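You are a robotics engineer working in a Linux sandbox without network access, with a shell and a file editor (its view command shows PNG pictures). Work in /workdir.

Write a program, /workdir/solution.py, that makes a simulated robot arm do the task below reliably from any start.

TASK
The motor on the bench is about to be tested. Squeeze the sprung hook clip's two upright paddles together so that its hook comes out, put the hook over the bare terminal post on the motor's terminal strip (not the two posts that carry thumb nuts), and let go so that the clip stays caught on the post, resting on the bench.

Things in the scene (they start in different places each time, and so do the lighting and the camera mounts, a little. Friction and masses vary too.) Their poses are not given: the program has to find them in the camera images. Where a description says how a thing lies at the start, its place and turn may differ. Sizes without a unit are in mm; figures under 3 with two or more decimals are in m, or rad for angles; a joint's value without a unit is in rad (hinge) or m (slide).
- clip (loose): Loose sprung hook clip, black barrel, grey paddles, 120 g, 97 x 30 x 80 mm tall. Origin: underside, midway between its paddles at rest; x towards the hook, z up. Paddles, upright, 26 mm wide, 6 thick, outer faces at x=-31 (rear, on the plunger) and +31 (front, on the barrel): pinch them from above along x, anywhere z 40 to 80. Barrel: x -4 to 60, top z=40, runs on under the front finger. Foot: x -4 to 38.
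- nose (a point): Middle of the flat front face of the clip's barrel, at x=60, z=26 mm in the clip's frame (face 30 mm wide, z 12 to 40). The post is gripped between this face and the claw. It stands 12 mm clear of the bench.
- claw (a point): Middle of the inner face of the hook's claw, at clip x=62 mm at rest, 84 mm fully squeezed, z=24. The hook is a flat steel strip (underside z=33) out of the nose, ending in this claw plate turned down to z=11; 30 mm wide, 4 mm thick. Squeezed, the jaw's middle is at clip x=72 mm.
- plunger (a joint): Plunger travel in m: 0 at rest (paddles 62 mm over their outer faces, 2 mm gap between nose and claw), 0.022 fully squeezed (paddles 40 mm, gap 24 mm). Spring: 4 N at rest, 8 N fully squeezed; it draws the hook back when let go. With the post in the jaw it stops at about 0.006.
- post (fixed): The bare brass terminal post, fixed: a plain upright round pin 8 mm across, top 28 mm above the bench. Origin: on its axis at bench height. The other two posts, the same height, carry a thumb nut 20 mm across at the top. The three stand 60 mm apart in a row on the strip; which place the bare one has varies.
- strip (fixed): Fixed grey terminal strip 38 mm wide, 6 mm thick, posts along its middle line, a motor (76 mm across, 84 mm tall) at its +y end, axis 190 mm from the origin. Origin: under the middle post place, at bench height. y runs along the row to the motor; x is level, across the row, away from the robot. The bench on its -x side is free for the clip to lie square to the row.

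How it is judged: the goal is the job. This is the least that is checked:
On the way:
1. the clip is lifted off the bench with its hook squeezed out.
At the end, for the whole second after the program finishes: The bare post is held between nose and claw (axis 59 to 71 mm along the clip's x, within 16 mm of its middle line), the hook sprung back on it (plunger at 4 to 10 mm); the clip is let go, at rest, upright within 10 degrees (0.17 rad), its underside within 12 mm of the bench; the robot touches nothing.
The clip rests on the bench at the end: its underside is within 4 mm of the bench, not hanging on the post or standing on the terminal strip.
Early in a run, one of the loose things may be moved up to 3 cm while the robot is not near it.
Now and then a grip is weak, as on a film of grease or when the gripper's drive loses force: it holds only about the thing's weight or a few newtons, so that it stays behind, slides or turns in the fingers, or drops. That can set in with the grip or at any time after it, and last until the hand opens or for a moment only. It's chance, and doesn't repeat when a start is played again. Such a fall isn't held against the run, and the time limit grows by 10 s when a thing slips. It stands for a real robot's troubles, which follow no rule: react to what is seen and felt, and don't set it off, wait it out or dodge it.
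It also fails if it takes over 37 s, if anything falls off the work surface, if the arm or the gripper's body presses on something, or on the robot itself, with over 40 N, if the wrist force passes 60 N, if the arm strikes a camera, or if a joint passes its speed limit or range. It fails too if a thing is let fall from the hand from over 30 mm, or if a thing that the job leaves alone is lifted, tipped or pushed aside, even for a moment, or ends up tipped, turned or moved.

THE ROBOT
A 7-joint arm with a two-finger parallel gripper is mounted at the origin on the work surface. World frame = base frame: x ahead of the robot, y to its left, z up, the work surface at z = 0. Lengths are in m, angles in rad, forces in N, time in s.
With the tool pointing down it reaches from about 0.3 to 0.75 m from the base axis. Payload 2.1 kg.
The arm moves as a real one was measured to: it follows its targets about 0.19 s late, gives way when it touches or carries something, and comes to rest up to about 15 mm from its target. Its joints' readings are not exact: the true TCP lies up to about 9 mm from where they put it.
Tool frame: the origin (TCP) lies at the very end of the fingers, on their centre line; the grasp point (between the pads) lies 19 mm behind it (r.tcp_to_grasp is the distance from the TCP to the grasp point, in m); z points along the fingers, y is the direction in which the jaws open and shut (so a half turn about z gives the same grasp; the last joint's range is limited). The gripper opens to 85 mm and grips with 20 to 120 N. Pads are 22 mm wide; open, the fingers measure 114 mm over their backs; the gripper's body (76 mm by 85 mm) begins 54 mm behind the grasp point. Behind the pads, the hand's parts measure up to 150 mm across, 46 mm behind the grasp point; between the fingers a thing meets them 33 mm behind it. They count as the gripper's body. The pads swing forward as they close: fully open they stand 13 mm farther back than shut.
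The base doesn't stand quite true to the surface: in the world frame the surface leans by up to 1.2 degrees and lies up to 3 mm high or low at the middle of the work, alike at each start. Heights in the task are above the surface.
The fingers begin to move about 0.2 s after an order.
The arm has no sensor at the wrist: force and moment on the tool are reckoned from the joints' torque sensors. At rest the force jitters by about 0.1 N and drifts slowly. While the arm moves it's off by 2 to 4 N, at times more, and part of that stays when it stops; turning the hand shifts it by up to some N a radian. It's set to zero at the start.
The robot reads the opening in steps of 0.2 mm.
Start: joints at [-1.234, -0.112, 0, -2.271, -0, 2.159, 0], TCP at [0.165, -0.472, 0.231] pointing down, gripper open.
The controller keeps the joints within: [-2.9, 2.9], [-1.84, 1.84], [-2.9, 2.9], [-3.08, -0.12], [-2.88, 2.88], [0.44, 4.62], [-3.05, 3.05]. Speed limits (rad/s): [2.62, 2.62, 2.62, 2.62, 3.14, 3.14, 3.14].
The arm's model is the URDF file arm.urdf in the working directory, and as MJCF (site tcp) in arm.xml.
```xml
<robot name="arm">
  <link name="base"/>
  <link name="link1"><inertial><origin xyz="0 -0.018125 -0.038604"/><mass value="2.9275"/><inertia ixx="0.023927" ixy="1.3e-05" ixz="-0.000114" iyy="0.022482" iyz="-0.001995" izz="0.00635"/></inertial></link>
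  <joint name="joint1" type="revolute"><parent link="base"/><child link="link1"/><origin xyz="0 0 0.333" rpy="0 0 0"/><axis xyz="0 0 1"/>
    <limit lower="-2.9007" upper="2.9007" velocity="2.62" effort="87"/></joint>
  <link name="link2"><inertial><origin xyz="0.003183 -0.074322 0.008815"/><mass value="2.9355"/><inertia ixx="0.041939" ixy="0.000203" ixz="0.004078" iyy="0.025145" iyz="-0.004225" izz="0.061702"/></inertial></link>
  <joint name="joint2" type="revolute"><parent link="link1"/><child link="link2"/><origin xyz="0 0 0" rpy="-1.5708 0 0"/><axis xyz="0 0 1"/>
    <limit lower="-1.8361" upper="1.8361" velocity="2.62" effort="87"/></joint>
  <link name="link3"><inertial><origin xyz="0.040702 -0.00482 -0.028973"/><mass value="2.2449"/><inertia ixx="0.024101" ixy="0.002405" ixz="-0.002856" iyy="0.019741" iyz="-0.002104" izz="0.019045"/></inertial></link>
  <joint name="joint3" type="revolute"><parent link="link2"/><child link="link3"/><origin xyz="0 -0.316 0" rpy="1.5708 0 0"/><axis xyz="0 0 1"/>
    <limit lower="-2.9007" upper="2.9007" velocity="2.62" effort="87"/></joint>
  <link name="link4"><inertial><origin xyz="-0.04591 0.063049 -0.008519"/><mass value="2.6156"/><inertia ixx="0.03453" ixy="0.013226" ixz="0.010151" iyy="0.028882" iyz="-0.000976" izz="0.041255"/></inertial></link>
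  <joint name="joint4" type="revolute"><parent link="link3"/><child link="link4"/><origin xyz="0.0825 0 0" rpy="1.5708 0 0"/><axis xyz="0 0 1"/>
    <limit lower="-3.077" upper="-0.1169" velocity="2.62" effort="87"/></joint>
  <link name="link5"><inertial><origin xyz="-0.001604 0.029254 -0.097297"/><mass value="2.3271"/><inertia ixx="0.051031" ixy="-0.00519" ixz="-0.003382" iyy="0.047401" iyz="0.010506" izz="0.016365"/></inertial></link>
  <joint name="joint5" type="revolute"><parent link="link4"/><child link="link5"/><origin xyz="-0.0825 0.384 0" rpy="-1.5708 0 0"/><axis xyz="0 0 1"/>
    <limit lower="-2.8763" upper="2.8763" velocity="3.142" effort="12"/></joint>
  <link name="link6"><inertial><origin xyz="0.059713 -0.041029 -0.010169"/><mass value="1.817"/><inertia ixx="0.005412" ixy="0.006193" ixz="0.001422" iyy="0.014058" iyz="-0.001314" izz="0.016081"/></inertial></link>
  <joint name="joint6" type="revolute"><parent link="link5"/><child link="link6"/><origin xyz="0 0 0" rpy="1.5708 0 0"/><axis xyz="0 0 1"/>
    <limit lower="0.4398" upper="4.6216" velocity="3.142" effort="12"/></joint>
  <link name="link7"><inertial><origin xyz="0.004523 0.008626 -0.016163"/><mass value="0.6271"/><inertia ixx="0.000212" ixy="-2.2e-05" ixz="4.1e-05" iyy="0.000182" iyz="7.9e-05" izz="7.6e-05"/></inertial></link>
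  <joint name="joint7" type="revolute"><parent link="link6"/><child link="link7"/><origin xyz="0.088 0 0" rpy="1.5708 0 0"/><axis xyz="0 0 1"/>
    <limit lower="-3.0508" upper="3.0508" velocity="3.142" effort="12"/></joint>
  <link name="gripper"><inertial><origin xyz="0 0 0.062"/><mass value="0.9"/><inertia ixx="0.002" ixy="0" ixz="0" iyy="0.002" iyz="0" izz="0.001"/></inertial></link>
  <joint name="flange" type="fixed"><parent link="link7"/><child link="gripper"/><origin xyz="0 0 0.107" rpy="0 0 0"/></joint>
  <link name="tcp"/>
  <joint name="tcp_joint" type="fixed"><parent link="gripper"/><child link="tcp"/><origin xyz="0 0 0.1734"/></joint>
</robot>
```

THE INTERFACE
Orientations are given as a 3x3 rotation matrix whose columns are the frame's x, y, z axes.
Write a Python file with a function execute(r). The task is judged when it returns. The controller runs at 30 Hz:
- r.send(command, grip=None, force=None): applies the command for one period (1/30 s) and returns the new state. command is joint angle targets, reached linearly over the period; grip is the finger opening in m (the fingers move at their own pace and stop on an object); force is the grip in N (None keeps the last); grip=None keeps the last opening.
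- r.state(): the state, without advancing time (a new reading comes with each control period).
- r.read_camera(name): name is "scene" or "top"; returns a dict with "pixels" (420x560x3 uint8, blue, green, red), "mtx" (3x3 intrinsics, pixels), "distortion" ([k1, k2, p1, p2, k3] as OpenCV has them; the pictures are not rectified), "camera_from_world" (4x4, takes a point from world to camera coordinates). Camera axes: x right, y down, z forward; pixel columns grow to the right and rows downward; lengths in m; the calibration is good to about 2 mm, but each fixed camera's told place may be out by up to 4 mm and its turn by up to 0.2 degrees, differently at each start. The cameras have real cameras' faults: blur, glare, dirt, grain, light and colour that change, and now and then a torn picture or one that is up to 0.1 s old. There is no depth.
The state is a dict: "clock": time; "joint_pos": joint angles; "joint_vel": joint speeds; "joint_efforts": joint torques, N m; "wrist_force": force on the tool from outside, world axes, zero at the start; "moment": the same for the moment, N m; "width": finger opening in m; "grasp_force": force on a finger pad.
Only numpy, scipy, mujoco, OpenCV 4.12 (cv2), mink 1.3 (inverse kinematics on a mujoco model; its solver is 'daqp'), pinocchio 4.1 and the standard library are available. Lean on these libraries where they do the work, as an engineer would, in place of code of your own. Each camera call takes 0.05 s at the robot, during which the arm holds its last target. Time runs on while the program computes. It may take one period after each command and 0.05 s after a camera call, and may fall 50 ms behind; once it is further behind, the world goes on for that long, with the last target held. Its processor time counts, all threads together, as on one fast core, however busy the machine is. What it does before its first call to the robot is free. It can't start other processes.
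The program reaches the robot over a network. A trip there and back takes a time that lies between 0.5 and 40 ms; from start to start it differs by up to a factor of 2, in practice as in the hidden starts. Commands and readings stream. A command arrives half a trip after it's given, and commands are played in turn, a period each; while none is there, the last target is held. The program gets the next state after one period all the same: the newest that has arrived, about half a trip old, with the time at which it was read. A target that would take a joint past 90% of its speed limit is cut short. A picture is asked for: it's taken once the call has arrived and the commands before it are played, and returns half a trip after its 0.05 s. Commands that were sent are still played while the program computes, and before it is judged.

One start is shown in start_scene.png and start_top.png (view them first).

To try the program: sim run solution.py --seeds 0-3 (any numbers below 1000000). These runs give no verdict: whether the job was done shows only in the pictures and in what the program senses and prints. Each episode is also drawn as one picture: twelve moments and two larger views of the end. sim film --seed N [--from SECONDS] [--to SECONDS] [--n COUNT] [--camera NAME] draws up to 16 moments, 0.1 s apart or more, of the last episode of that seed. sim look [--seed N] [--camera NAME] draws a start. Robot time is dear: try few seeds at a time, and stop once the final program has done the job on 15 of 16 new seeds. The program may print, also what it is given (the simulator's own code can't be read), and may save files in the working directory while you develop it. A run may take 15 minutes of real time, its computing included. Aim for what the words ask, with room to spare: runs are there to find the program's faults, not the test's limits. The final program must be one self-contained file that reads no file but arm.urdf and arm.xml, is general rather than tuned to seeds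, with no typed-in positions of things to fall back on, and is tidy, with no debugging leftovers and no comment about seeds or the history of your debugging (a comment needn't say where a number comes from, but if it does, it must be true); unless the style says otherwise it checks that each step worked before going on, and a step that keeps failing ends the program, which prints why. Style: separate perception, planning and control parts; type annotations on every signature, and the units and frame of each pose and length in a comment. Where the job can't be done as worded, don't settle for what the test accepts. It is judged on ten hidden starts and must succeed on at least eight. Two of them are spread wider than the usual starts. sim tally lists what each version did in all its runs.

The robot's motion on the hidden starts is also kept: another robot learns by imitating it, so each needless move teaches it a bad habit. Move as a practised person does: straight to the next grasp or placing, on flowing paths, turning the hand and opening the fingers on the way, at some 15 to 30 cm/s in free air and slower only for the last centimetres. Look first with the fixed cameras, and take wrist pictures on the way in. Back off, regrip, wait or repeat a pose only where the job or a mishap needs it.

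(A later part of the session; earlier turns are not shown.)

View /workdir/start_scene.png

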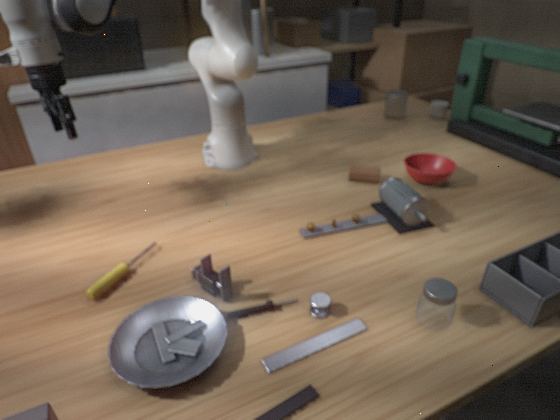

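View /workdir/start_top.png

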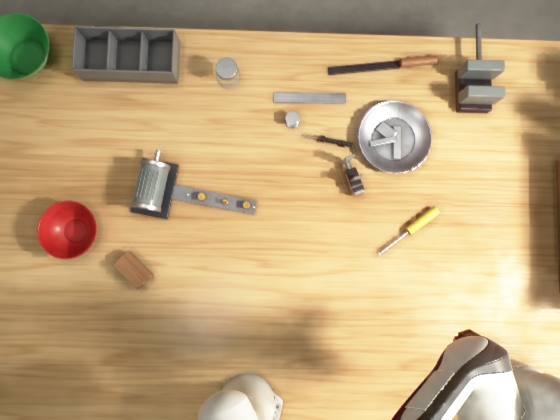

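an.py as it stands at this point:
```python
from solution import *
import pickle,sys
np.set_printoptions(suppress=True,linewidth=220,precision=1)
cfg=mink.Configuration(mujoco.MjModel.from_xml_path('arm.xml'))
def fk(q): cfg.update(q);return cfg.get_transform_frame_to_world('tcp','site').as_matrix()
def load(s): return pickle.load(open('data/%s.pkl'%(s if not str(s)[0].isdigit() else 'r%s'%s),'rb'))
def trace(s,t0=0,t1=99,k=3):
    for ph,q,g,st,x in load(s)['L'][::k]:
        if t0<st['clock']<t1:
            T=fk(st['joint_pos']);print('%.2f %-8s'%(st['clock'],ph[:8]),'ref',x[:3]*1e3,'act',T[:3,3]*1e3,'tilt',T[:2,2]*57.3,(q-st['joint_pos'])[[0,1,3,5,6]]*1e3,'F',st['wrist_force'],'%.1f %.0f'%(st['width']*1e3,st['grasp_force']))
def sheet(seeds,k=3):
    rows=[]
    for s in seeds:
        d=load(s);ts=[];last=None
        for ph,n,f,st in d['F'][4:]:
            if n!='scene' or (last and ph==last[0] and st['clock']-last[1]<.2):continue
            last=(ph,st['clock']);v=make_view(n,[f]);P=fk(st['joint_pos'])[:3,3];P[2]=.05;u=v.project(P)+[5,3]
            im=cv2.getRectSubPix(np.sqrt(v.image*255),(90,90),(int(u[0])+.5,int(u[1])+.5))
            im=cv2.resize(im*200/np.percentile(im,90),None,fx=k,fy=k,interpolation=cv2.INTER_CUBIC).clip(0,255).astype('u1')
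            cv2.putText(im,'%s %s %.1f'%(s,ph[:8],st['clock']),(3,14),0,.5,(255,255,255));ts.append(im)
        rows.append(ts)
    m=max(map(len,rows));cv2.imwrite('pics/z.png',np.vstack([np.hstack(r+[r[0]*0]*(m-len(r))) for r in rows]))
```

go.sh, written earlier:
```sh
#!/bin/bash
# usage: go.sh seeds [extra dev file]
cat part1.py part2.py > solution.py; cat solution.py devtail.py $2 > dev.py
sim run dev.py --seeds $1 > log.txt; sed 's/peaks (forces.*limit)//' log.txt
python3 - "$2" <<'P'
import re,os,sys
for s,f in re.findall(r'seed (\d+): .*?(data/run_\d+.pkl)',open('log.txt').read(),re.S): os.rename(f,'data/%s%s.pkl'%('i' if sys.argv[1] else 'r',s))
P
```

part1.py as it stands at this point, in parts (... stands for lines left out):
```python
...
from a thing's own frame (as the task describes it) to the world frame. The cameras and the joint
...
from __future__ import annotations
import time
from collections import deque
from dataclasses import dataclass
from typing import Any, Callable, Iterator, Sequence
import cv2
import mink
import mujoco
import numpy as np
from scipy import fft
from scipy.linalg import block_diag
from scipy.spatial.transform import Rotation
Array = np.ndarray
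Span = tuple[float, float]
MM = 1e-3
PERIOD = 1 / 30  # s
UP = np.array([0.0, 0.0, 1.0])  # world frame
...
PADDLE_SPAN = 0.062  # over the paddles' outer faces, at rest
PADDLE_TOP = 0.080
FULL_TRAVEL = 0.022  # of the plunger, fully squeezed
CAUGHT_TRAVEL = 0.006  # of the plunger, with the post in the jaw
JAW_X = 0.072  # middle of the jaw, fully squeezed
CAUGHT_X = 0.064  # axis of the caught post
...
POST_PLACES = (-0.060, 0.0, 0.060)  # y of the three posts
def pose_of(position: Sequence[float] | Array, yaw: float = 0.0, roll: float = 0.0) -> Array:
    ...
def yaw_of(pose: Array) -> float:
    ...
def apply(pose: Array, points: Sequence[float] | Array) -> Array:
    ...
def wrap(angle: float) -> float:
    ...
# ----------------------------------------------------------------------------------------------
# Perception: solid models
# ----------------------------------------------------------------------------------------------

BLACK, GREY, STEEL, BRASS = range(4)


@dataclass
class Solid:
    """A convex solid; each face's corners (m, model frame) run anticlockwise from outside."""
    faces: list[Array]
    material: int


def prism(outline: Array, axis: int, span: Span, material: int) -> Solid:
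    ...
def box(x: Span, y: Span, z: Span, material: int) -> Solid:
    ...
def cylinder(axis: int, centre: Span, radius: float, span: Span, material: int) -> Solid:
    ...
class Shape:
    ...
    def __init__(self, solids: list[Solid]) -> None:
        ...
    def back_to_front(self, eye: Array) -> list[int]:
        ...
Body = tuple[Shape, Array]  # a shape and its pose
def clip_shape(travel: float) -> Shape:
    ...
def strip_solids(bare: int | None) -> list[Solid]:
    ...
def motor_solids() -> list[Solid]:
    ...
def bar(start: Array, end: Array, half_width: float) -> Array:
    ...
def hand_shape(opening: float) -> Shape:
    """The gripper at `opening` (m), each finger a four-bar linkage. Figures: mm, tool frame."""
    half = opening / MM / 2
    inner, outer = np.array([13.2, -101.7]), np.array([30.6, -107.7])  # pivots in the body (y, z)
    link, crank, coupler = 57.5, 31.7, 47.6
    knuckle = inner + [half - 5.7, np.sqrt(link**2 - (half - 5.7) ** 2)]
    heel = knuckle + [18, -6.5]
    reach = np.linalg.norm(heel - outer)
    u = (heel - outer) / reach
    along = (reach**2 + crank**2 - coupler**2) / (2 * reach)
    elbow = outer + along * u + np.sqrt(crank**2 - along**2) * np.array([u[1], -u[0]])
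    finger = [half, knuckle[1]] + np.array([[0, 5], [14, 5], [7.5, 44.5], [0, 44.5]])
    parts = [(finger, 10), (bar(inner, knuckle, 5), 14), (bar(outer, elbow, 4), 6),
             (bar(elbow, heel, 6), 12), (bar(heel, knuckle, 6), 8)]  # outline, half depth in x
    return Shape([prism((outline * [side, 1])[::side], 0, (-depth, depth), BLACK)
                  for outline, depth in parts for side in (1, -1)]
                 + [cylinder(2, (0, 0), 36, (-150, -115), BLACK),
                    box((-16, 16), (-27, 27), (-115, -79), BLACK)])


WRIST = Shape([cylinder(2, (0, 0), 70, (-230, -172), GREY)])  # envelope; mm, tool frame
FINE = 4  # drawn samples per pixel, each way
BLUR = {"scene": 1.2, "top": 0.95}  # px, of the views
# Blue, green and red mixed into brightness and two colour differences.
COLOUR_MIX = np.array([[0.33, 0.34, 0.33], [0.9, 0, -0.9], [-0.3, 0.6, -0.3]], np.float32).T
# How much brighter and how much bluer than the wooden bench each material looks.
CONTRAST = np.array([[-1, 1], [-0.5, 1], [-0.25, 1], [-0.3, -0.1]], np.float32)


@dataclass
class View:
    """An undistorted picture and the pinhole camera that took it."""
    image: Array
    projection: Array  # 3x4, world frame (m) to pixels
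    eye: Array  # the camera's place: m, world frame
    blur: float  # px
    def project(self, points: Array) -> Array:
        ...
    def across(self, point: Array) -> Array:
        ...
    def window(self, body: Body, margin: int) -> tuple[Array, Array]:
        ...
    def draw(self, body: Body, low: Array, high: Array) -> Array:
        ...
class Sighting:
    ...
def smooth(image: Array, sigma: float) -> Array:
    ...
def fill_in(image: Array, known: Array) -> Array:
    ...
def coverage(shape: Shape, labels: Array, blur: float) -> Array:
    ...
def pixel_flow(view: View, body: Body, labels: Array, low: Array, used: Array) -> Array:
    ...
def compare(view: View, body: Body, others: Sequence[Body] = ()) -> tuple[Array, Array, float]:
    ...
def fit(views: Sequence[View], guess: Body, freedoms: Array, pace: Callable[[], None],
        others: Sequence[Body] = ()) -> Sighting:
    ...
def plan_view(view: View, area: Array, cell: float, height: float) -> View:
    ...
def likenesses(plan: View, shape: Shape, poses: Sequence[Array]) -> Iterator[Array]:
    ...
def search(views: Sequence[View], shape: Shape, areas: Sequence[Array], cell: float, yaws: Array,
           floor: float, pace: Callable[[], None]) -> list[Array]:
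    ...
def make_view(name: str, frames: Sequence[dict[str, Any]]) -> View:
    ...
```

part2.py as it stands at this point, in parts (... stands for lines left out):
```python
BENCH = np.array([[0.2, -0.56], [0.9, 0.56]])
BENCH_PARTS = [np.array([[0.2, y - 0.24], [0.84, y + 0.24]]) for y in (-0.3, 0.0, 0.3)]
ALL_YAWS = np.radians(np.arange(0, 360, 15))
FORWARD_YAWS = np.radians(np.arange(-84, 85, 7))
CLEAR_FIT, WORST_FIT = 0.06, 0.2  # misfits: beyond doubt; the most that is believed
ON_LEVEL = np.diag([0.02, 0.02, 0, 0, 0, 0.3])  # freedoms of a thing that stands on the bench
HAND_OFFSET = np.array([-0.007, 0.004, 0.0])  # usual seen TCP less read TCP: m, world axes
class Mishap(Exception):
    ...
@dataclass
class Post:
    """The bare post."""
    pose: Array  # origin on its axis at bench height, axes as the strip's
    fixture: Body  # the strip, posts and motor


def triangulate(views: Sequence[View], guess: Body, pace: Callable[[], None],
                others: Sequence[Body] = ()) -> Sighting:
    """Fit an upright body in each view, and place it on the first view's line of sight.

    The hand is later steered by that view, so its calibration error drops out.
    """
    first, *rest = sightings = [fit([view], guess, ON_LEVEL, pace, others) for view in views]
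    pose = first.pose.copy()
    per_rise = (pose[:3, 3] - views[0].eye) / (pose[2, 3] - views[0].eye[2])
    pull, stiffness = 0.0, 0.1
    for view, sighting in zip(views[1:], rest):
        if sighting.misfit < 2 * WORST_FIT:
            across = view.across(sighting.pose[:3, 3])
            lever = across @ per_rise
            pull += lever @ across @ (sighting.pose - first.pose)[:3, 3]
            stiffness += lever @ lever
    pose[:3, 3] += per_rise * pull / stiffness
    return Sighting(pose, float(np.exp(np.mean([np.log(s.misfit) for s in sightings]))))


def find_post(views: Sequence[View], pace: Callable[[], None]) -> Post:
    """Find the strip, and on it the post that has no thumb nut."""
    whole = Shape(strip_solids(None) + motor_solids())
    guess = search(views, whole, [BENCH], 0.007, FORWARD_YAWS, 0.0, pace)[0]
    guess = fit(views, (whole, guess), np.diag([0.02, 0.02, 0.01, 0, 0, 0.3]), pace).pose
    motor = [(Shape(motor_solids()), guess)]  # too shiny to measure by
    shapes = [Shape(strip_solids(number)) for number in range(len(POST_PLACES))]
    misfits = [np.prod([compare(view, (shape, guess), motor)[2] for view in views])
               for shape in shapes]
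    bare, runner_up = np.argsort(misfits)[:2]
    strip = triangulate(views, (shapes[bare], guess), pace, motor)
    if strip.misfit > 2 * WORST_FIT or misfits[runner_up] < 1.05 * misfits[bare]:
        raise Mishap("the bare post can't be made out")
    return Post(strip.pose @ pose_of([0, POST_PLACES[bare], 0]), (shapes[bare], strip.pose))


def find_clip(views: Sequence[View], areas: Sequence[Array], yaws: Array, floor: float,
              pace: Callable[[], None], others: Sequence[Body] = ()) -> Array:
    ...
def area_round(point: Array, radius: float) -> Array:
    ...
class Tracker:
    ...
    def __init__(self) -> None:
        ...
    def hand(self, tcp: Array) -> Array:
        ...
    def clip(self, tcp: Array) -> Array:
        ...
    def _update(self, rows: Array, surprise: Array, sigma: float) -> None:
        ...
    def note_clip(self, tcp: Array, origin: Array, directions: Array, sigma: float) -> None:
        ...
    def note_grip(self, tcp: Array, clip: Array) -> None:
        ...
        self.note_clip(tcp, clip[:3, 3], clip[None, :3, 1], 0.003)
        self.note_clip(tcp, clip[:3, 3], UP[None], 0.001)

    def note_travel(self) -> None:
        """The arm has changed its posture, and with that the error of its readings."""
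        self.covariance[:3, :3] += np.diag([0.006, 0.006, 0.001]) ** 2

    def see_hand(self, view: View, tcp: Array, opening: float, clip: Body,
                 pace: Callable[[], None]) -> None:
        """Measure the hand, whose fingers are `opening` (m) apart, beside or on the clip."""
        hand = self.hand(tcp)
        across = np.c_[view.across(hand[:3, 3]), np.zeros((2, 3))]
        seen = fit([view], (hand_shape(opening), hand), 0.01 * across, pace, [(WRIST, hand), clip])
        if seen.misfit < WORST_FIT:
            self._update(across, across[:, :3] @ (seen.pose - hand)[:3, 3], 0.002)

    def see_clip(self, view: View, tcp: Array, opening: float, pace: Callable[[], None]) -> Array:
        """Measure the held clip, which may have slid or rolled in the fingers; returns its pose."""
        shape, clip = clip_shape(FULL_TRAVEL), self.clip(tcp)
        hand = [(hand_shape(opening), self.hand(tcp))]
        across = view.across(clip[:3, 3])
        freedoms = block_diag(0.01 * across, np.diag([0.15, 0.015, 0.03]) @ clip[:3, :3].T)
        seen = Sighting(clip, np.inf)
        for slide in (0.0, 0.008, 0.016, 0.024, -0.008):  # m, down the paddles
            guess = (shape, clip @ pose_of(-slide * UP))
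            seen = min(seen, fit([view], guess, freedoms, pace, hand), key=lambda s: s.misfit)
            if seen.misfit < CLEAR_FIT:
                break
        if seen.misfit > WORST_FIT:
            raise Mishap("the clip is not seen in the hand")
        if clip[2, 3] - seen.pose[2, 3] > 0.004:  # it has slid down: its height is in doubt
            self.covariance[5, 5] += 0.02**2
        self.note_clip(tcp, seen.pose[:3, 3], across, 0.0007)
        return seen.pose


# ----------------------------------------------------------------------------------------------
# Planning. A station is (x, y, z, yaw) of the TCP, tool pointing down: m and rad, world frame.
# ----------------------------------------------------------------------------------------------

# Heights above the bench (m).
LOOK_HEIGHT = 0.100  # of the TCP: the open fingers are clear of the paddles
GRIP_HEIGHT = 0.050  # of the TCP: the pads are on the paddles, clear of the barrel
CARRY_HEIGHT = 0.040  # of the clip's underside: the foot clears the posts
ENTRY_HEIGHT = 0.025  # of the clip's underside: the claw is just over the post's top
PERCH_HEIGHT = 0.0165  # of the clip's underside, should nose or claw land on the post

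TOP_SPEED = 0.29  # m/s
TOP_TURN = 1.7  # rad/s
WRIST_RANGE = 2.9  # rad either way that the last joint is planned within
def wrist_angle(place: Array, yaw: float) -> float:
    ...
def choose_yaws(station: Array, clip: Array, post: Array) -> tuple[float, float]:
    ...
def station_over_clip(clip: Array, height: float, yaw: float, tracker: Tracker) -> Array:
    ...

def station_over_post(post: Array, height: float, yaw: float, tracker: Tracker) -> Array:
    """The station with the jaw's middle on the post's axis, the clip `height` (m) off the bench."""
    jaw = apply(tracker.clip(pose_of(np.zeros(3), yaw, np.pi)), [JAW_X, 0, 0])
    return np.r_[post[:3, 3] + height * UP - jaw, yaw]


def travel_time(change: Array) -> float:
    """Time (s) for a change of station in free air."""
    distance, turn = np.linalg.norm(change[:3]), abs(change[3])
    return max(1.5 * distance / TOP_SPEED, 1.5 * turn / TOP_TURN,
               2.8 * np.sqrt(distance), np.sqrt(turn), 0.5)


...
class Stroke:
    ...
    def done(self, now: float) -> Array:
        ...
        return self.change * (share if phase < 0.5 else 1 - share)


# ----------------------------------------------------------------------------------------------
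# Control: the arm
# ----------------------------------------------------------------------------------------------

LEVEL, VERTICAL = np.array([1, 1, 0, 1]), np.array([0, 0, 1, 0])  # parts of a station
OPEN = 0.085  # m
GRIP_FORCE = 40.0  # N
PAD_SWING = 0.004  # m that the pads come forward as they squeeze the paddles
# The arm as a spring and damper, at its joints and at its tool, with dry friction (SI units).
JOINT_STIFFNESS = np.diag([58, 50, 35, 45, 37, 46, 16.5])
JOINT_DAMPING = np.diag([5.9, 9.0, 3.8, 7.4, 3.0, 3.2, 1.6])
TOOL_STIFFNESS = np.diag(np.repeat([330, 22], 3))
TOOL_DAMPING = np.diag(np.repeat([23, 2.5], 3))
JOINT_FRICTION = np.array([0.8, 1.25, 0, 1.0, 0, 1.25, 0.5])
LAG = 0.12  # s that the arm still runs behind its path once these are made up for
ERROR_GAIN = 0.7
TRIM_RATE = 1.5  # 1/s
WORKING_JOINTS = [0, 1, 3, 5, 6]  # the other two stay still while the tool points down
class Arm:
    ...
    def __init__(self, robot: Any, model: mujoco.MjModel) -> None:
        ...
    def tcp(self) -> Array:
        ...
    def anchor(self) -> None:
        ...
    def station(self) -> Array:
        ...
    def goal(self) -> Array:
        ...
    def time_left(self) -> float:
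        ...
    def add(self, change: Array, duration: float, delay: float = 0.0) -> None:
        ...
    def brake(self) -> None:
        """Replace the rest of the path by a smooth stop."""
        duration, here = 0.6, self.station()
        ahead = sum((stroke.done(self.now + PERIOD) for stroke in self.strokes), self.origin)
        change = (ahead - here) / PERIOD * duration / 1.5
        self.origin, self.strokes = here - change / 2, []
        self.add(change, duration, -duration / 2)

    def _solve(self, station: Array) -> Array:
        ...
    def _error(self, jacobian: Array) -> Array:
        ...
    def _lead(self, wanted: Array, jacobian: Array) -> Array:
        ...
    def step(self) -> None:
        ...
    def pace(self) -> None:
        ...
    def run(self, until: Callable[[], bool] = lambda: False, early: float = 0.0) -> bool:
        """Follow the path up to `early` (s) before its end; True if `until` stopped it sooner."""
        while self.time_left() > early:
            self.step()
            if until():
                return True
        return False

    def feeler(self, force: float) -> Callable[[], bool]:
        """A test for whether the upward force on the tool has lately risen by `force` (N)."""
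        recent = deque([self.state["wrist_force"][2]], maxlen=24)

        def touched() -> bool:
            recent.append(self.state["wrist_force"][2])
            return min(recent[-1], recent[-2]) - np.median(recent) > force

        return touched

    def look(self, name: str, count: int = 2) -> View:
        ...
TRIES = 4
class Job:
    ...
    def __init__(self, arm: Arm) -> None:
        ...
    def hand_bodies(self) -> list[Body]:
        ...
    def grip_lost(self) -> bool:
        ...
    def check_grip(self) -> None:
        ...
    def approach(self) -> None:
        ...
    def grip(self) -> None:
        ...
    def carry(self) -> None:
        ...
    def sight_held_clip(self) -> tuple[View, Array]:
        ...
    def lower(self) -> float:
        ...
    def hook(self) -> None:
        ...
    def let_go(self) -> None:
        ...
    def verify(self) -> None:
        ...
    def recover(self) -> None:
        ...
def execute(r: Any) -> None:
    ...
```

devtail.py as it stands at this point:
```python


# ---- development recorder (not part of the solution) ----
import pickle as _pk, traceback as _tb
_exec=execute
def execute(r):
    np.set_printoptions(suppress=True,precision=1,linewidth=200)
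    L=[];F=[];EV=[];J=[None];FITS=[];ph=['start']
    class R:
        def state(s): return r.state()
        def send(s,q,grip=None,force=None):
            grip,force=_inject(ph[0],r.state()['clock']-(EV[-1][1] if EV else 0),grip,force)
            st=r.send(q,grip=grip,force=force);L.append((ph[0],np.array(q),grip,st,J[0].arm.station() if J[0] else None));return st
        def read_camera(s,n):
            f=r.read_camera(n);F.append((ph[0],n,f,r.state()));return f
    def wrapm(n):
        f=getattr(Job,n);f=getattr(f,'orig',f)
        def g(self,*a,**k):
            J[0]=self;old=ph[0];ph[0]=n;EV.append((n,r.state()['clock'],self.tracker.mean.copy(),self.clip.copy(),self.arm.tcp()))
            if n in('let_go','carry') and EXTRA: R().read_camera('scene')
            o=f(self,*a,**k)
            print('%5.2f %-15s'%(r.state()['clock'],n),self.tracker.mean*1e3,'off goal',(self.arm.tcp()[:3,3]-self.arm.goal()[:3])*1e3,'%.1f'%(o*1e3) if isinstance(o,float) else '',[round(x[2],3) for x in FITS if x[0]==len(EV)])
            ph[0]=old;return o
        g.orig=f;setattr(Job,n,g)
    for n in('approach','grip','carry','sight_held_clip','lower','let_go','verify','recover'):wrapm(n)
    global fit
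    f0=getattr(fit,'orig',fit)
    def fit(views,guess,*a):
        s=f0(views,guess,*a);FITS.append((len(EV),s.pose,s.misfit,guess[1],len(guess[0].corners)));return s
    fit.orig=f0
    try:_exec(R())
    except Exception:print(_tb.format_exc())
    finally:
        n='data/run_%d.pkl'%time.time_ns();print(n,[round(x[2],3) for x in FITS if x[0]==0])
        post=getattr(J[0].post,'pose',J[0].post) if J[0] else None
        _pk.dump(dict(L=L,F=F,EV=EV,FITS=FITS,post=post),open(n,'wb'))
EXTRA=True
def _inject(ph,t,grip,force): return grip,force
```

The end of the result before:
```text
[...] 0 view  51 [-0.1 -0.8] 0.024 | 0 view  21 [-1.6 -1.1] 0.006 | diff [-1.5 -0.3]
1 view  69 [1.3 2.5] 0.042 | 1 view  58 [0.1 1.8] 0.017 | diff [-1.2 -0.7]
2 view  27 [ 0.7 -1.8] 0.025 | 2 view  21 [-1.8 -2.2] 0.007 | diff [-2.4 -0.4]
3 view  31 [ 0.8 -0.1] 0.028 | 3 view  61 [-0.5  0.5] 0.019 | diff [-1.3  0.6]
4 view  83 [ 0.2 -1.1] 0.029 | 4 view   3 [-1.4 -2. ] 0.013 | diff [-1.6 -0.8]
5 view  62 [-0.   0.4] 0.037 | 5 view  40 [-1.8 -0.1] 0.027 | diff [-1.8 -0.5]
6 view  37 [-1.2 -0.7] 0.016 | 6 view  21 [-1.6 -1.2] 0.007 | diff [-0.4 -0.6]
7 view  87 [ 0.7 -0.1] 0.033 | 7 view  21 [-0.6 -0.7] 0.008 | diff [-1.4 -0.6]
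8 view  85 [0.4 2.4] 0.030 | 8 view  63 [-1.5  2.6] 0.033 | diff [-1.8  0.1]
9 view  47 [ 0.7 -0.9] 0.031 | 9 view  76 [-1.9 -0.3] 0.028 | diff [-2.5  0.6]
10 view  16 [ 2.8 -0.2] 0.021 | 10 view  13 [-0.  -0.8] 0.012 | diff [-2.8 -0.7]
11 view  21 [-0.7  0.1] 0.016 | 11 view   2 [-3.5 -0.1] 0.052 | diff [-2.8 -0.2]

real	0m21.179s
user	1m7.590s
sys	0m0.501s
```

```bash
cd /workdir; python3 - <<'E'
def rep(t,a,b):
    assert t.count(a)==1,(t.count(a),a);return t.replace(a,b)
t=open('part1.py').read()
t=rep(t,"[7.5, 44.5]","[6, 44.5]")
t=rep(t,"""[(finger, 10), (bar(inner, knuckle, 5), 14), (bar(outer, elbow, 4), 6),
             (bar(elbow, heel, 6), 12), (bar(heel, knuckle, 6), 8)]""","""[(finger, 8.5), (bar(inner, knuckle, 5.5), 12), (bar(outer, elbow, 4.5), 4.5),
             (bar(elbow, heel, 5), 11), (bar(heel, knuckle, 6), 3.5)]""")
t=rep(t,"(-150, -115)","(-150, -126.5)");t=rep(t,"box((-16, 16), (-27, 27), (-115, -79)","box((-15.5, 15.5), (-26, 26), (-126.5, -79.5)")
t=rep(t,'"""The gripper at `opening` (m), each finger a four-bar linkage. Figures: mm, tool frame."""','"""The gripper\'s outline at `opening` (m), its fingers four-bar linkages. Mm, tool frame."""')
open('part1.py','w').write(t)
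t=open('part2.py').read()
t=rep(t,"""        if clip[2, 3] - seen.pose[2, 3] > 0.004:  # it has slid down: its height is in doubt
            self.covariance[5, 5] += 0.02**2
        self.note_clip(tcp, seen.pose[:3, 3], across, 0.0007)
        return seen.pose
""","""        upward = UP @ across.T @ across
        row = upward @ np.c_[np.eye(3), clip[:3, :3]]
        if abs(upward @ (seen.pose - clip)[:3, 3]) > 2.5 * np.sqrt(row @ self.covariance @ row):
            self.note_slide()
        self.note_clip(tcp, seen.pose[:3, 3], across, 0.0007)
""")
t=rep(t,"""pace: Callable[[], None]) -> Array:
        \"\"\"Measure the held clip, which may have slid or rolled in the fingers; returns its pose.""","""pace: Callable[[], None]) -> None:
        \"\"\"Measure the held clip, which may have slid or rolled in the fingers.""")
t=rep(t,"(0.0, 0.008, 0.016, 0.024, -0.008)","(0.0, 0.008, -0.008, 0.016, -0.016, 0.024)")
t=rep(t,"(seen.pose - hand)[:3, 3], 0.002)","(seen.pose - hand)[:3, 3], 0.0015)")
t=rep(t,"    def see_hand(",'''    def note_slide(self) -> None:
        """The clip may have slid up or down between the pads."""
        self.covariance[5, 5] += 0.02**2

    def see_hand(''')
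a=t.index("    def feeler(");b=t.index("    def look(")
t=t[:a]+'''    def wait(self, until: Callable[[], bool], patience: float) -> bool:
        """Go on along the path, or stay at its end, `until` a test passes or for `patience` (s)."""
        self.add(np.zeros(4), patience)
        return self.run(until)

    def feeler(self, force: float) -> Callable[[], bool]:
        """A test for whether the tool, on its way down, has been stopped by over `force` (N)."""
        forces = deque([self.state["wrist_force"][2]], maxlen=24)
        heights = deque([self.tcp()[2, 3]], maxlen=3)

        def touched() -> bool:
            forces.append(self.state["wrist_force"][2])
            heights.append(self.tcp()[2, 3])
            rise = min(forces[-1], forces[-2]) - np.median(forces)
            return rise > (force if heights[0] - heights[-1] < 0.001 else 2 * force)

        return touched

'''+t[b:]
t=rep(t,"CARRY_HEIGHT = 0.040","CARRY_HEIGHT = 0.043")
t=rep(t,"def travel_time(",'''def nearest_free_station(station: Array, pickup: Array, hooking: Array, post: Array) -> Array:
    """Where to set the clip down: at the `pickup` station, or short of the `hooking` one."""
    short = hooking - np.r_[0.035 * post[:3, 0], 0]
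    return min(pickup, short, key=lambda place: travel_time((place - station) * LEVEL))


def travel_time(''')
l='LEVEL, VERTICAL = np.array([1, 1, 0, 1]), np.array([0, 0, 1, 0])  # parts of a station\n'
t=rep(t,l,'');t=rep(t,"# Heights above the bench (m).\n",l+"\n# Heights above the bench (m).\n")
t=t[:t.index("TRIES = 4")]+'''TRIES = 4
SQUEEZED = PADDLE_SPAN - FULL_TRAVEL  # m between the pads with the hook fully out
# At this opening the paddles still press on both pads, unless the hook has closed on the post.
BITE_OPENING = 0.0595  # m
BITE_FORCE = 3.4  # N: between the spring's full force and half of it


class Job:
    """The steps of the job. Each checks its outcome and raises Mishap if it did not work."""

    post: Array  # pose of the bare post: origin on its axis at bench height, axes as the strip's
    clip: Array  # pose in which the clip was last seen standing
    pickup: Array  # station at which the clip was gripped
    hook_yaw: float  # of the tool at the post: rad, world frame

    def __init__(self, arm: Arm) -> None:
        self.arm, self.tracker = arm, Tracker()
        self.home = arm.station()  # out of both cameras' way

    def survey(self) -> None:
        """Find the bare post and the clip with both cameras."""
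        arm = self.arm
        for count in (2, 3, 4):
            views = [arm.look("scene", count), arm.look("top", count)]
            try:
                self.post = find_post(views, arm.pace)
                self.clip = find_clip(views, BENCH_PARTS, ALL_YAWS, self.post[2, 3], arm.pace)
                return
            except Mishap as mishap:
                trouble = mishap
        raise trouble

    def approach(self) -> None:
        """Go over the clip, and see where it and the hand are by then."""
        arm = self.arm
        yaw, self.hook_yaw = choose_yaws(arm.goal(), self.clip, self.post)
        change = station_over_clip(self.clip, LOOK_HEIGHT, yaw, self.tracker) - arm.goal()
        arm.add(change * LEVEL, travel_time(change))
        arm.add(change * VERTICAL, travel_time(change), 0.1)
        arm.run()
        view = arm.look("scene")
        self.clip = find_clip([view], [area_round(self.clip[:3, 3], 0.15)],
                              yaw_of(self.clip) + np.radians([-15, 0, 15]), self.clip[2, 3],
                              arm.pace, self._hand_bodies())
        self.tracker.see_hand(view, arm.tcp(), arm.state["width"], (clip_shape(0.0), self.clip),
                              arm.pace)

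    def grip(self) -> None:
        """Lower the fingers round the paddles and squeeze the hook out."""
        arm = self.arm
        change = station_over_clip(self.clip, GRIP_HEIGHT, arm.goal()[3], self.tracker) - arm.goal()
        arm.add(change * LEVEL, 0.6)
        arm.add(change * VERTICAL, 0.9, 10 * np.linalg.norm(change[:2]))  # later, if far aside
        if arm.run(arm.feeler(7.0), early=0.1):
            arm.anchor()
            raise Mishap("a finger met something on its way down to the paddles")
        if not self._squeeze() and arm.state["width"] > SQUEEZED:
            print(f"At {arm.state['clock']:.1f} s: the grip is too weak; gripping again.")
            self._open(OPEN - 0.005)
            self._squeeze()
        if self._grip_lost():
            raise Mishap("the fingers did not squeeze the paddles")
        self.pickup = arm.station()
        self.tracker.note_grip(arm.tcp(), self.clip)

    def carry(self) -> None:
        """Lift the clip and bring its jaw over the post, stopping if the grip gives."""
        arm, tracker = self.arm, self.tracker
        for _ in range(TRIES):
            change = self._over_post(CARRY_HEIGHT) - arm.goal()
            arm.add(change * VERTICAL, 0.7)
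            arm.add(change * LEVEL, travel_time(change), 0.4)
            arm.add(-0.008 * VERTICAL, 0.6, arm.time_left() - 0.5)
            faltered = arm.run(self._grip_lost)
            if faltered:
                arm.brake()
                tracker.note_slide()
            view = arm.look("scene")
            if self._grip_lost():
                if arm.state["width"] > SQUEEZED:
                    self._set_down()
                raise Mishap("the grip failed on the way")
            tcp, opening = arm.tcp(), arm.state["width"]
            tracker.note_travel()
            tracker.see_hand(view, tcp, opening, (clip_shape(FULL_TRAVEL), tracker.clip(tcp)),
                             arm.pace)
            if not tracker.see_clip(view, tcp, opening, arm.pace) and not self._see_clip():
                self._set_down()
                raise Mishap("the clip is not seen sitting right in the hand")
            if not faltered:
                return
        self._set_down()
        raise Mishap("the grip keeps giving")

    def hook(self) -> None:
        """Line the jaw up with the post, lower the clip onto the bench and let the hook bite."""
        arm, tracker = self.arm, self.tracker
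        for _ in range(TRIES):
            arm.add(self._over_post(ENTRY_HEIGHT) - arm.goal(), 0.6)
            arm.run(early=0.25)
            self._lower(self._over_post(0.0)[2])
            if self._grip_lost():
                raise Mishap("the grip failed at the post")
            if self._bites():
                return
            print(f"At {arm.state['clock']:.1f} s: the hook landed on the post's top.")
            if not self._squeeze():
                raise Mishap("the grip failed at the post")
            # Resting on the post gives the clip's height, and the picture then gives its place.
            tracker.note_slide()
            tracker.note_travel()
            tracker.note_clip(arm.tcp(), self.post[:3, 3] + PERCH_HEIGHT * UP, UP[None], 0.001)
            if not self._see_clip():
                raise Mishap("the clip is not seen sitting right in the hand")
            arm.add((ENTRY_HEIGHT - PERCH_HEIGHT) * VERTICAL, 0.4)
            arm.run(early=0.1)
        raise Mishap("the hook keeps missing the post")

    def let_go(self) -> None:
        """Open the fingers and rise clear of the paddles."""
        arm = self.arm
        self._open(PADDLE_SPAN + 0.003)
        height = self.tracker.hand(arm.tcp())[2, 3] - self.post[2, 3]
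        arm.add((LOOK_HEIGHT + 0.02 - height) * VERTICAL, 0.7)
        arm.run()

    def verify(self) -> None:
        """See that the clip stands upright on the bench, the post between its nose and claw."""
        arm = self.arm
        held = self.tracker.clip(arm.tcp())
        guess = pose_of(self.post[:3, 3] - CAUGHT_X * held[:3, 0] * [1, 1, 0], yaw_of(held))
        for _ in range(2):
            seen = fit([arm.look("scene")], (clip_shape(CAUGHT_TRAVEL), guess),
                       ON_LEVEL + np.diag([0, 0, 0, 0.03, 0.03, 0]), arm.pace, self._hand_bodies())
            x, y, _ = apply(np.linalg.inv(seen.pose), self.post[:3, 3] + 0.02 * UP)
            tilt = np.degrees(np.arccos(seen.pose[2, 2]))
            report = (f"post seen at x = {x / MM:.1f}, y = {y / MM:.1f} mm in the clip's frame, "
                      f"tilt {tilt:.1f} degrees, misfit {seen.misfit:.2f}")
            if seen.misfit < WORST_FIT and abs(x - CAUGHT_X) < 0.008 and abs(y) < 0.014 and tilt < 7:
                print(f"Done: the hook was felt to bite; {report}.")
                return
        raise Mishap(f"the clip is not resting on the bench, caught ({report})")

    def recover(self) -> None:
        """Let go and find the clip again, taking the hand out of the way if it must."""
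        arm = self.arm
        self.let_go()
        here = arm.goal()[:3]
        floor = min(self.clip[:3, 3], self.post[:3, 3], key=lambda p: np.linalg.norm(p - here))[2]
        try:
            self.clip = find_clip([arm.look("scene")], [area_round(here, 0.3)], ALL_YAWS, floor,
                                  arm.pace, self._hand_bodies())
        except Mishap:
            change = self.home - arm.goal()
            arm.add(change, travel_time(change))
            arm.run()
            self.clip = find_clip([arm.look("scene"), arm.look("top")], BENCH_PARTS, ALL_YAWS,
                                  floor, arm.pace)

    def _over_post(self, height: float) -> Array:
        """The station with the jaw over the post and the clip `height` (m) off the bench."""
        return station_over_post(self.post, height, self.hook_yaw, self.tracker)

    def _hand_bodies(self) -> list[Body]:
        """The hand and wrist as they are now."""
        hand = self.tracker.hand(self.arm.tcp())
        return [(hand_shape(self.arm.state["width"]), hand), (WRIST, hand)]

    def _see_clip(self) -> bool:
        """Measure the held clip in new pictures; False if it is not seen."""
        arm = self.arm
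        return self.tracker.see_clip(arm.look("scene"), arm.tcp(), arm.state["width"], arm.pace)

    def _grip_lost(self) -> bool:
        """Whether the fingers' opening is other than that of the fully squeezed paddles."""
        return abs(self.arm.state["width"] - SQUEEZED) > 0.005

    def _squeeze(self) -> bool:
        """Close the fingers; True if the hook is then fully out."""
        arm = self.arm
        arm.opening = 0.0
        arm.wait(lambda: not self._grip_lost() and arm.state["grasp_force"] > 0.6 * GRIP_FORCE, 1.0)
        arm.anchor()
        return not self._grip_lost()

    def _open(self, enough: float) -> None:
        """Open the fingers, and return once they are `enough` (m) apart."""
        arm = self.arm
        arm.opening = OPEN
        arm.wait(lambda: arm.state["width"] > enough, 1.0)
        arm.anchor()

    def _bites(self) -> bool:
        """Ease the paddles apart, and feel whether the post takes over the spring's force."""
        arm = self.arm
        arm.add(-PAD_SWING * VERTICAL, 0.4)
        for opening in np.linspace(SQUEEZED, BITE_OPENING, 8):
            arm.opening = opening
            arm.step()
        arm.wait(lambda: arm.state["width"] > BITE_OPENING - 0.001, 0.6)
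        return arm.state["grasp_force"] < BITE_FORCE

    def _lower(self, expected: float) -> None:
        """Lower the clip until it touches, as it should with the station's z at `expected` (m)."""
        arm = self.arm
        depth = arm.goal()[2] - expected + 0.018
        arm.add(-depth * VERTICAL, depth / 0.03)
        touched = arm.feeler(4.0)
        arm.run(lambda: touched() or arm.state["width"] < SQUEEZED - 0.005)
        arm.anchor()

    def _set_down(self) -> None:
        """Stand the clip on the nearest spot that is known to be free."""
        arm = self.arm
        spot = nearest_free_station(arm.goal(), self.pickup, self._over_post(0.0), self.post)
        change = (spot - arm.goal()) * LEVEL
        arm.add(change, travel_time(change))
        arm.run(early=0.2)
        self._lower(spot[2])


def execute(r: Any) -> None:
    """Do the job with robot `r`, starting over after a mishap."""
    cv2.setNumThreads(1)
    job = Job(Arm(r, mujoco.MjModel.from_xml_path("arm.xml")))
    try:
        job.survey()
        for attempt in range(TRIES):
            if attempt:
                job.recover()
            try:
                for step in (job.approach, job.grip, job.carry, job.hook, job.let_go, job.verify):
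                    step()
                return
            except Mishap as mishap:
                print(f"At {job.arm.state['clock']:.1f} s: {mishap}.")
        job.let_go()
        print(f"Giving up: {TRIES} tries failed.")
    except Mishap as mishap:
        print(f"Giving up: {mishap}.")
'''
# see_clip reports instead of raising; find_post returns a pose; brake runs itself
t=rep(t,"""pace: Callable[[], None]) -> None:
        \"\"\"Measure the held clip, which may have slid or rolled in the fingers.""","""pace: Callable[[], None]) -> bool:
        \"\"\"Measure the held clip, which may have slid or rolled; False if it is not seen.""")
t=rep(t,'raise Mishap("the clip is not seen in the hand")','return False')
t=rep(t,"across, 0.0007)\n","across, 0.0007)\n        return True\n")
a=t.index("@dataclass\nclass Post");b=t.index("def triangulate(");t=t[:a]+t[b:]
t=rep(t,'''-> Post:
    """Find the strip, and on it the post that has no thumb nut."""''','''-> Array:
    """Pose of the post with no thumb nut: on its axis at bench height, axes as the strip's."""''')
t=rep(t,"Post(strip.pose @ pose_of([0, POST_PLACES[bare], 0]), (shapes[bare], strip.pose))","strip.pose @ pose_of([0, POST_PLACES[bare], 0])")
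t=rep(t,'"""Replace the rest of the path by a smooth stop."""','"""Drop the rest of the path and come to a smooth stop."""')
t=rep(t,"        self.add(change, duration, -duration / 2)\n","        self.add(change, duration, -duration / 2)  # a stroke's second half\n        self.run()\n")
open('part2.py','w').write(t)
t=open('devtail.py').read()
t=rep(t,"'sight_held_clip','lower','let_go'","'hook','_lower','_bites','_set_down','let_go'").replace("n in('let_go','carry') and EXTRA","n=='_bites' and EXTRA")
t=rep(t,"'%.1f'%(o*1e3) if isinstance(o,float) else ''","'gap %.1f'%((self.arm.tcp()[2,3]-a[0])*1e3) if n=='_lower' else (o,round(self.arm.state['grasp_force'],1)) if n=='_bites' else ''")
t=rep(t,"            print('%5.2f","            if n not in('hook','let_go','verify'):print('%5.2f")
open('devtail.py','w').write(t)
E
cat >> an.py <<'E'
def touchdown(seeds):
    for s in seeds:
        d=load(s)
        for f,e in zip([f for f in d['F'] if f[0]=='_bites'],[e for e in d['EV'] if e[0]=='_bites']):
            v=make_view('scene',[f[2]]);H=pose_of(e[2][:3])@e[4]
            r=fit([v],(clip_shape(.022),d['post']@pose_of([-.072,0,0])),ON_LEVEL*[1,1,1,1,1,.1],lambda:0,[(hand_shape(.038),H)])
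            W=[(l[3]['width'],l[3]['grasp_force']) for l in d['L'] if l[0]=='_bites' and 0<l[3]['clock']-e[1]<1 and l[3]['width']>.041]
            w=next((w for w,F in W if F<.75*(7.4-(w-.04)*172)),np.nan)
            print(s,'post off jaw middle',(apply(np.linalg.inv(r.pose),d['post'][:3,3])[:2]-[.072,0])*1e3,'%.3f'%r.misfit,'felt |e| ~ %.1f'%((.0573-w)*500),'d',e[2]*1e3)
E
./go.sh 4,16-22; python3 -c "
from an import *
S=[4,*range(16,23)];touchdown(S);sheet(S,2.5)"
```

View /workdir/pics/z.png

```text
seed 4: ran (11.17 s, 0.3 s of it while the program computed)
  : {'wrist_N': 10.89, 'joint_speed': 0.41}
  printed:
     3.58 approach        [-6.4  3.5 -1.2  0.   0.   0. ] off goal [0.  0.6 0.1]  [0.014, 0.029]
     4.94 grip            [ -6.4   3.5  -1.2 -11.   -3.  -54.1] off goal [0. 0. 0.]  []
     6.92 carry           [-10.7   3.3  -2.  -10.9   1.8 -53.4] off goal [-1.4  1.2 -1. ]  [0.011, 0.006]
     8.25 _lower          [-10.7   3.3  -2.  -10.9   1.8 -53.4] off goal [0. 0. 0.] gap 1.1 []
     8.77 _bites          [-10.7   3.3  -2.  -10.9   1.8 -53.4] off goal [-1.1  1.3  1.5] (True, 0.0) []
    Done: the hook was felt to bite; post seen at x = 63.9, y = 0.4 mm in the clip's frame, tilt 1.1 degrees, misfit 0.01.
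    data/run_1799217272931469459.pkl [0.077, 0.03, 0.071, 0.013, 0.019]
seed 16: ran (12.82 s, 0.56 s of it while the program computed)
  : {'wrist_N': 11.81, 'joint_speed': 0.45}
  printed:
     3.45 approach        [-2.6  5.1 -5.4  0.   0.   0. ] off goal [-0.3  1.1 -0.7]  [0.007, 0.018]
     5.07 grip            [ -2.6   5.1  -5.4 -11.   -1.7 -53.7] off goal [0. 0. 0.]  []
     8.67 carry           [ -3.1   4.3  -6.5 -10.8   1.8 -44.7] off goal [-1.1 -0.2 -0.6]  [0.043, 0.081, 0.08, 0.081, 0.164, 0.081, 0.158]
     9.90 _lower          [ -3.1   4.3  -6.5 -10.8   1.8 -44.7] off goal [0. 0. 0.] gap 7.2 []
    10.42 _bites          [ -3.1   4.3  -6.5 -10.8   1.8 -44.7] off goal [3.3 0.2 1.9] (True, 0.0) []
    Done: the hook was felt to bite; post seen at x = 66.8, y = -4.0 mm in the clip's frame, tilt 1.9 degrees, misfit 0.03.
    data/run_1799217277483812125.pkl [0.107, 0.044, 0.053, 0.011, 0.028]
seed 17: ran (11.67 s, 0.33 s of it while the program computed)
  : {'wrist_N': 13.42, 'joint_speed': 0.46}
  printed:
     3.14 approach        [-4.7  3.6 -4.1  0.   0.   0. ] off goal [ 0.2  0.8 -0.1]  [0.007, 0.027]
     4.51 grip            [ -4.7   3.6  -4.1 -11.   -2.5 -53.7] off goal [0. 0. 0.]  []
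     7.38 carry           [-10.5   6.7  -6.8 -11.    4.8 -50.6] off goal [-1.2 -0.1 -0.6]  [0.008, 0.014]
     8.74 _lower          [-10.5   6.7  -6.8 -11.    4.8 -50.6] off goal [0. 0. 0.] gap 1.7 []
     9.26 _bites          [-10.5   6.7  -6.8 -11.    4.8 -50.6] off goal [-0.2  0.2  1.3] (True, 0.2) []
    Done: the hook was felt to bite; post seen at x = 65.9, y = 2.8 mm in the clip's frame, tilt 1.3 degrees, misfit 0.01.
    data/run_1799217275369823673.pkl [0.042, 0.022, 0.056, 0.006, 0.05]
seed 18: ran (11.62 s, 0.36 s of it while the program computed)
  : {'wrist_N': 12.61, 'joint_speed': 0.7}
  printed:
     3.17 approach        [-2.4  5.1 -6.4  0.   0.   0. ] off goal [ 0.2  0.9 -0.3]  [0.017, 0.035]
     4.80 grip            [ -2.4   5.1  -6.4 -11.    3.  -53.8] off goal [0. 0. 0.]  []
     7.31 carry           [-10.4   4.8  -8.  -10.9  -4.1 -52.1] off goal [-1.5  0.4 -1.2]  [0.013, 0.007]
     8.71 _lower          [-10.4   4.8  -8.  -10.9  -4.1 -52.1] off goal [0. 0. 0.] gap -0.7 []
     9.22 _bites          [-10.4   4.8  -8.  -10.9  -4.1 -52.1] off goal [-0.3  5.9  2.3] (True, 0.1) []
    Done: the hook was felt to bite; post seen at x = 63.9, y = -6.4 mm in the clip's frame, tilt 2.7 degrees, misfit 0.01.
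    data/run_1799217275741182018.pkl [0.045, 0.015, 0.069, 0.01, 0.044]
seed 19: ran (11.2 s, 0.33 s of it while the program computed)
  : {'wrist_N': 11.69, 'joint_speed': 0.36}
  printed:
     3.08 approach        [-6.5  4.1 -0.8  0.   0.   0. ] off goal [-0.   0.8 -0.6]  [0.009, 0.015]
     4.44 grip            [ -6.5   4.1  -0.8 -11.    0.7 -53.7] off goal [0. 0. 0.]  []
     6.88 carry           [ -6.9   0.9  -0.6 -10.9  -1.3 -54.1] off goal [-2.1  1.  -0.9]  [0.01, 0.01]
     8.28 _lower          [ -6.9   0.9  -0.6 -10.9  -1.3 -54.1] off goal [0. 0. 0.] gap 2.3 []
     8.79 _bites          [ -6.9   0.9  -0.6 -10.9  -1.3 -54.1] off goal [0.4 0.  1.1] (True, 0.0) []
    Done: the hook was felt to bite; post seen at x = 62.1, y = -1.4 mm in the clip's frame, tilt 0.3 degrees, misfit 0.01.
    data/run_1799217287411755726.pkl [0.067, 0.011, 0.044, 0.008, 0.091]
seed 20: ran (10.76 s, 0.35 s of it while the program computed)
  : {'wrist_N': 10.66, 'joint_speed': 0.52}
  printed:
     2.79 approach        [-3.8  4.3 -5.1  0.   0.   0. ] off goal [ 0.5  1.2 -0.4]  [0.015, 0.03]
     4.16 grip            [ -3.8   4.3  -5.1 -11.    3.1 -53.8] off goal [0. 0. 0.]  []
     6.50 carry           [ -8.6   3.   -6.2 -11.2   1.5 -52.4] off goal [-1.6  1.  -1.2]  [0.025, 0.009]
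     7.83 _lower          [ -8.6   3.   -6.2 -11.2   1.5 -52.4] off goal [0. 0. 0.] gap 1.2 []
     8.35 _bites          [ -8.6   3.   -6.2 -11.2   1.5 -52.4] off goal [-2.  -0.   0.8] (True, 0.0) []
    Done: the hook was felt to bite; post seen at x = 66.1, y = 1.6 mm in the clip's frame, tilt 0.6 degrees, misfit 0.01.
    data/run_1799217289983162155.pkl [0.085, 0.023, 0.066, 0.013, 0.037]
seed 21: ran (12.0 s, 0.37 s of it while the program computed)
  : {'wrist_N': 10.66, 'joint_speed': 0.49}
  printed:
     3.64 approach        [-4.6  4.1 -3.2  0.   0.   0. ] off goal [-0.2  0.9 -0.8]  [0.025, 0.046]
     5.01 grip            [ -4.6   4.1  -3.2 -11.    2.9 -53.8] off goal [0. 0. 0.]  []
     7.67 carry           [ -8.9   2.7  -3.4 -11.    1.7 -53.5] off goal [-1.9  0.5 -1.1]  [0.01, 0.011]
     9.07 _lower          [ -8.9   2.7  -3.4 -11.    1.7 -53.5] off goal [0. 0. 0.] gap -0.2 []
     9.60 _bites          [ -8.9   2.7  -3.4 -11.    1.7 -53.5] off goal [-2.1  2.4  1.8] (True, 0.3) []
    Done: the hook was felt to bite; post seen at x = 64.6, y = 2.5 mm in the clip's frame, tilt 1.1 degrees, misfit 0.01.
    data/run_1799217291404921822.pkl [0.067, 0.015, 0.052, 0.027, 0.023]
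seed 22: ran (11.64 s, 0.41 s of it while the program computed)
  : {'wrist_N': 11.85, 'joint_speed': 0.5}
  printed:
     2.96 approach        [-4.5  5.9 -3.3  0.   0.   0. ] off goal [ 0.5  1.2 -0.1]  [0.023, 0.031]
     4.33 grip            [ -4.5   5.9  -3.3 -11.    1.1 -53.9] off goal [0. 0. 0.]  []
     7.36 carry           [-10.2   4.1  -5.6 -11.1   2.5 -51.2] off goal [-1.9  0.8 -1. ]  [0.063, 0.022]
     8.72 _lower          [-10.2   4.1  -5.6 -11.1   2.5 -51.2] off goal [0. 0. 0.] gap 0.9 []
     9.24 _bites          [-10.2   4.1  -5.6 -11.1   2.5 -51.2] off goal [1.1 0.3 1.3] (True, 0.0) []
    Done: the hook was felt to bite; post seen at x = 63.7, y = 4.5 mm in the clip's frame, tilt 2.9 degrees, misfit 0.03.
    data/run_1799217292162458734.pkl [0.113, 0.009, 0.022, 0.013, 0.029]
seed 4 drawn, picture: /workdir/pics/film_39_4.png
seed 16 drawn, picture: /workdir/pics/film_39_16.png
seed 17 drawn, picture: /workdir/pics/film_39_17.png
seed 18 drawn, picture: /workdir/pics/film_39_18.png
seed 19 drawn, picture: /workdir/pics/film_39_19.png
seed 20 drawn, picture: /workdir/pics/film_39_20.png
seed 21 drawn, picture: /workdir/pics/film_39_21.png
seed 22 drawn, picture: /workdir/pics/film_39_22.png
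8 run
4 post off jaw middle [ 4.1 -0.2] 0.020 felt |e| ~ 2.0 d [-10.7   3.3  -2.  -10.9   1.8 -53.4]
16 post off jaw middle [ 5.7 -1.8] 0.105 felt |e| ~ 0.5 d [ -3.1   4.3  -6.5 -10.8   1.8 -44.7]
17 post off jaw middle [2.1 2.8] 0.030 felt |e| ~ 2.0 d [-10.5   6.7  -6.8 -11.    4.8 -50.6]
18 post off jaw middle [-18.8  -6.6] 0.018 felt |e| ~ 6.1 d [-10.4   4.8  -8.  -10.9  -4.1 -52.1]
19 post off jaw middle [-20.3  -0.3] 0.022 felt |e| ~ -0.9 d [ -6.9   0.9  -0.6 -10.9  -1.3 -54.1]
20 post off jaw middle [-2.2  3.4] 0.017 felt |e| ~ 0.5 d [ -8.6   3.   -6.2 -11.2   1.5 -52.4]
21 post off jaw middle [-17.4   4.7] 0.031 felt |e| ~ 3.4 d [ -8.9   2.7  -3.4 -11.    1.7 -53.5]
22 post off jaw middle [0.7 3.1] 0.050 felt |e| ~ 2.0 d [-10.2   4.1  -5.6 -11.1   2.5 -51.2]
```

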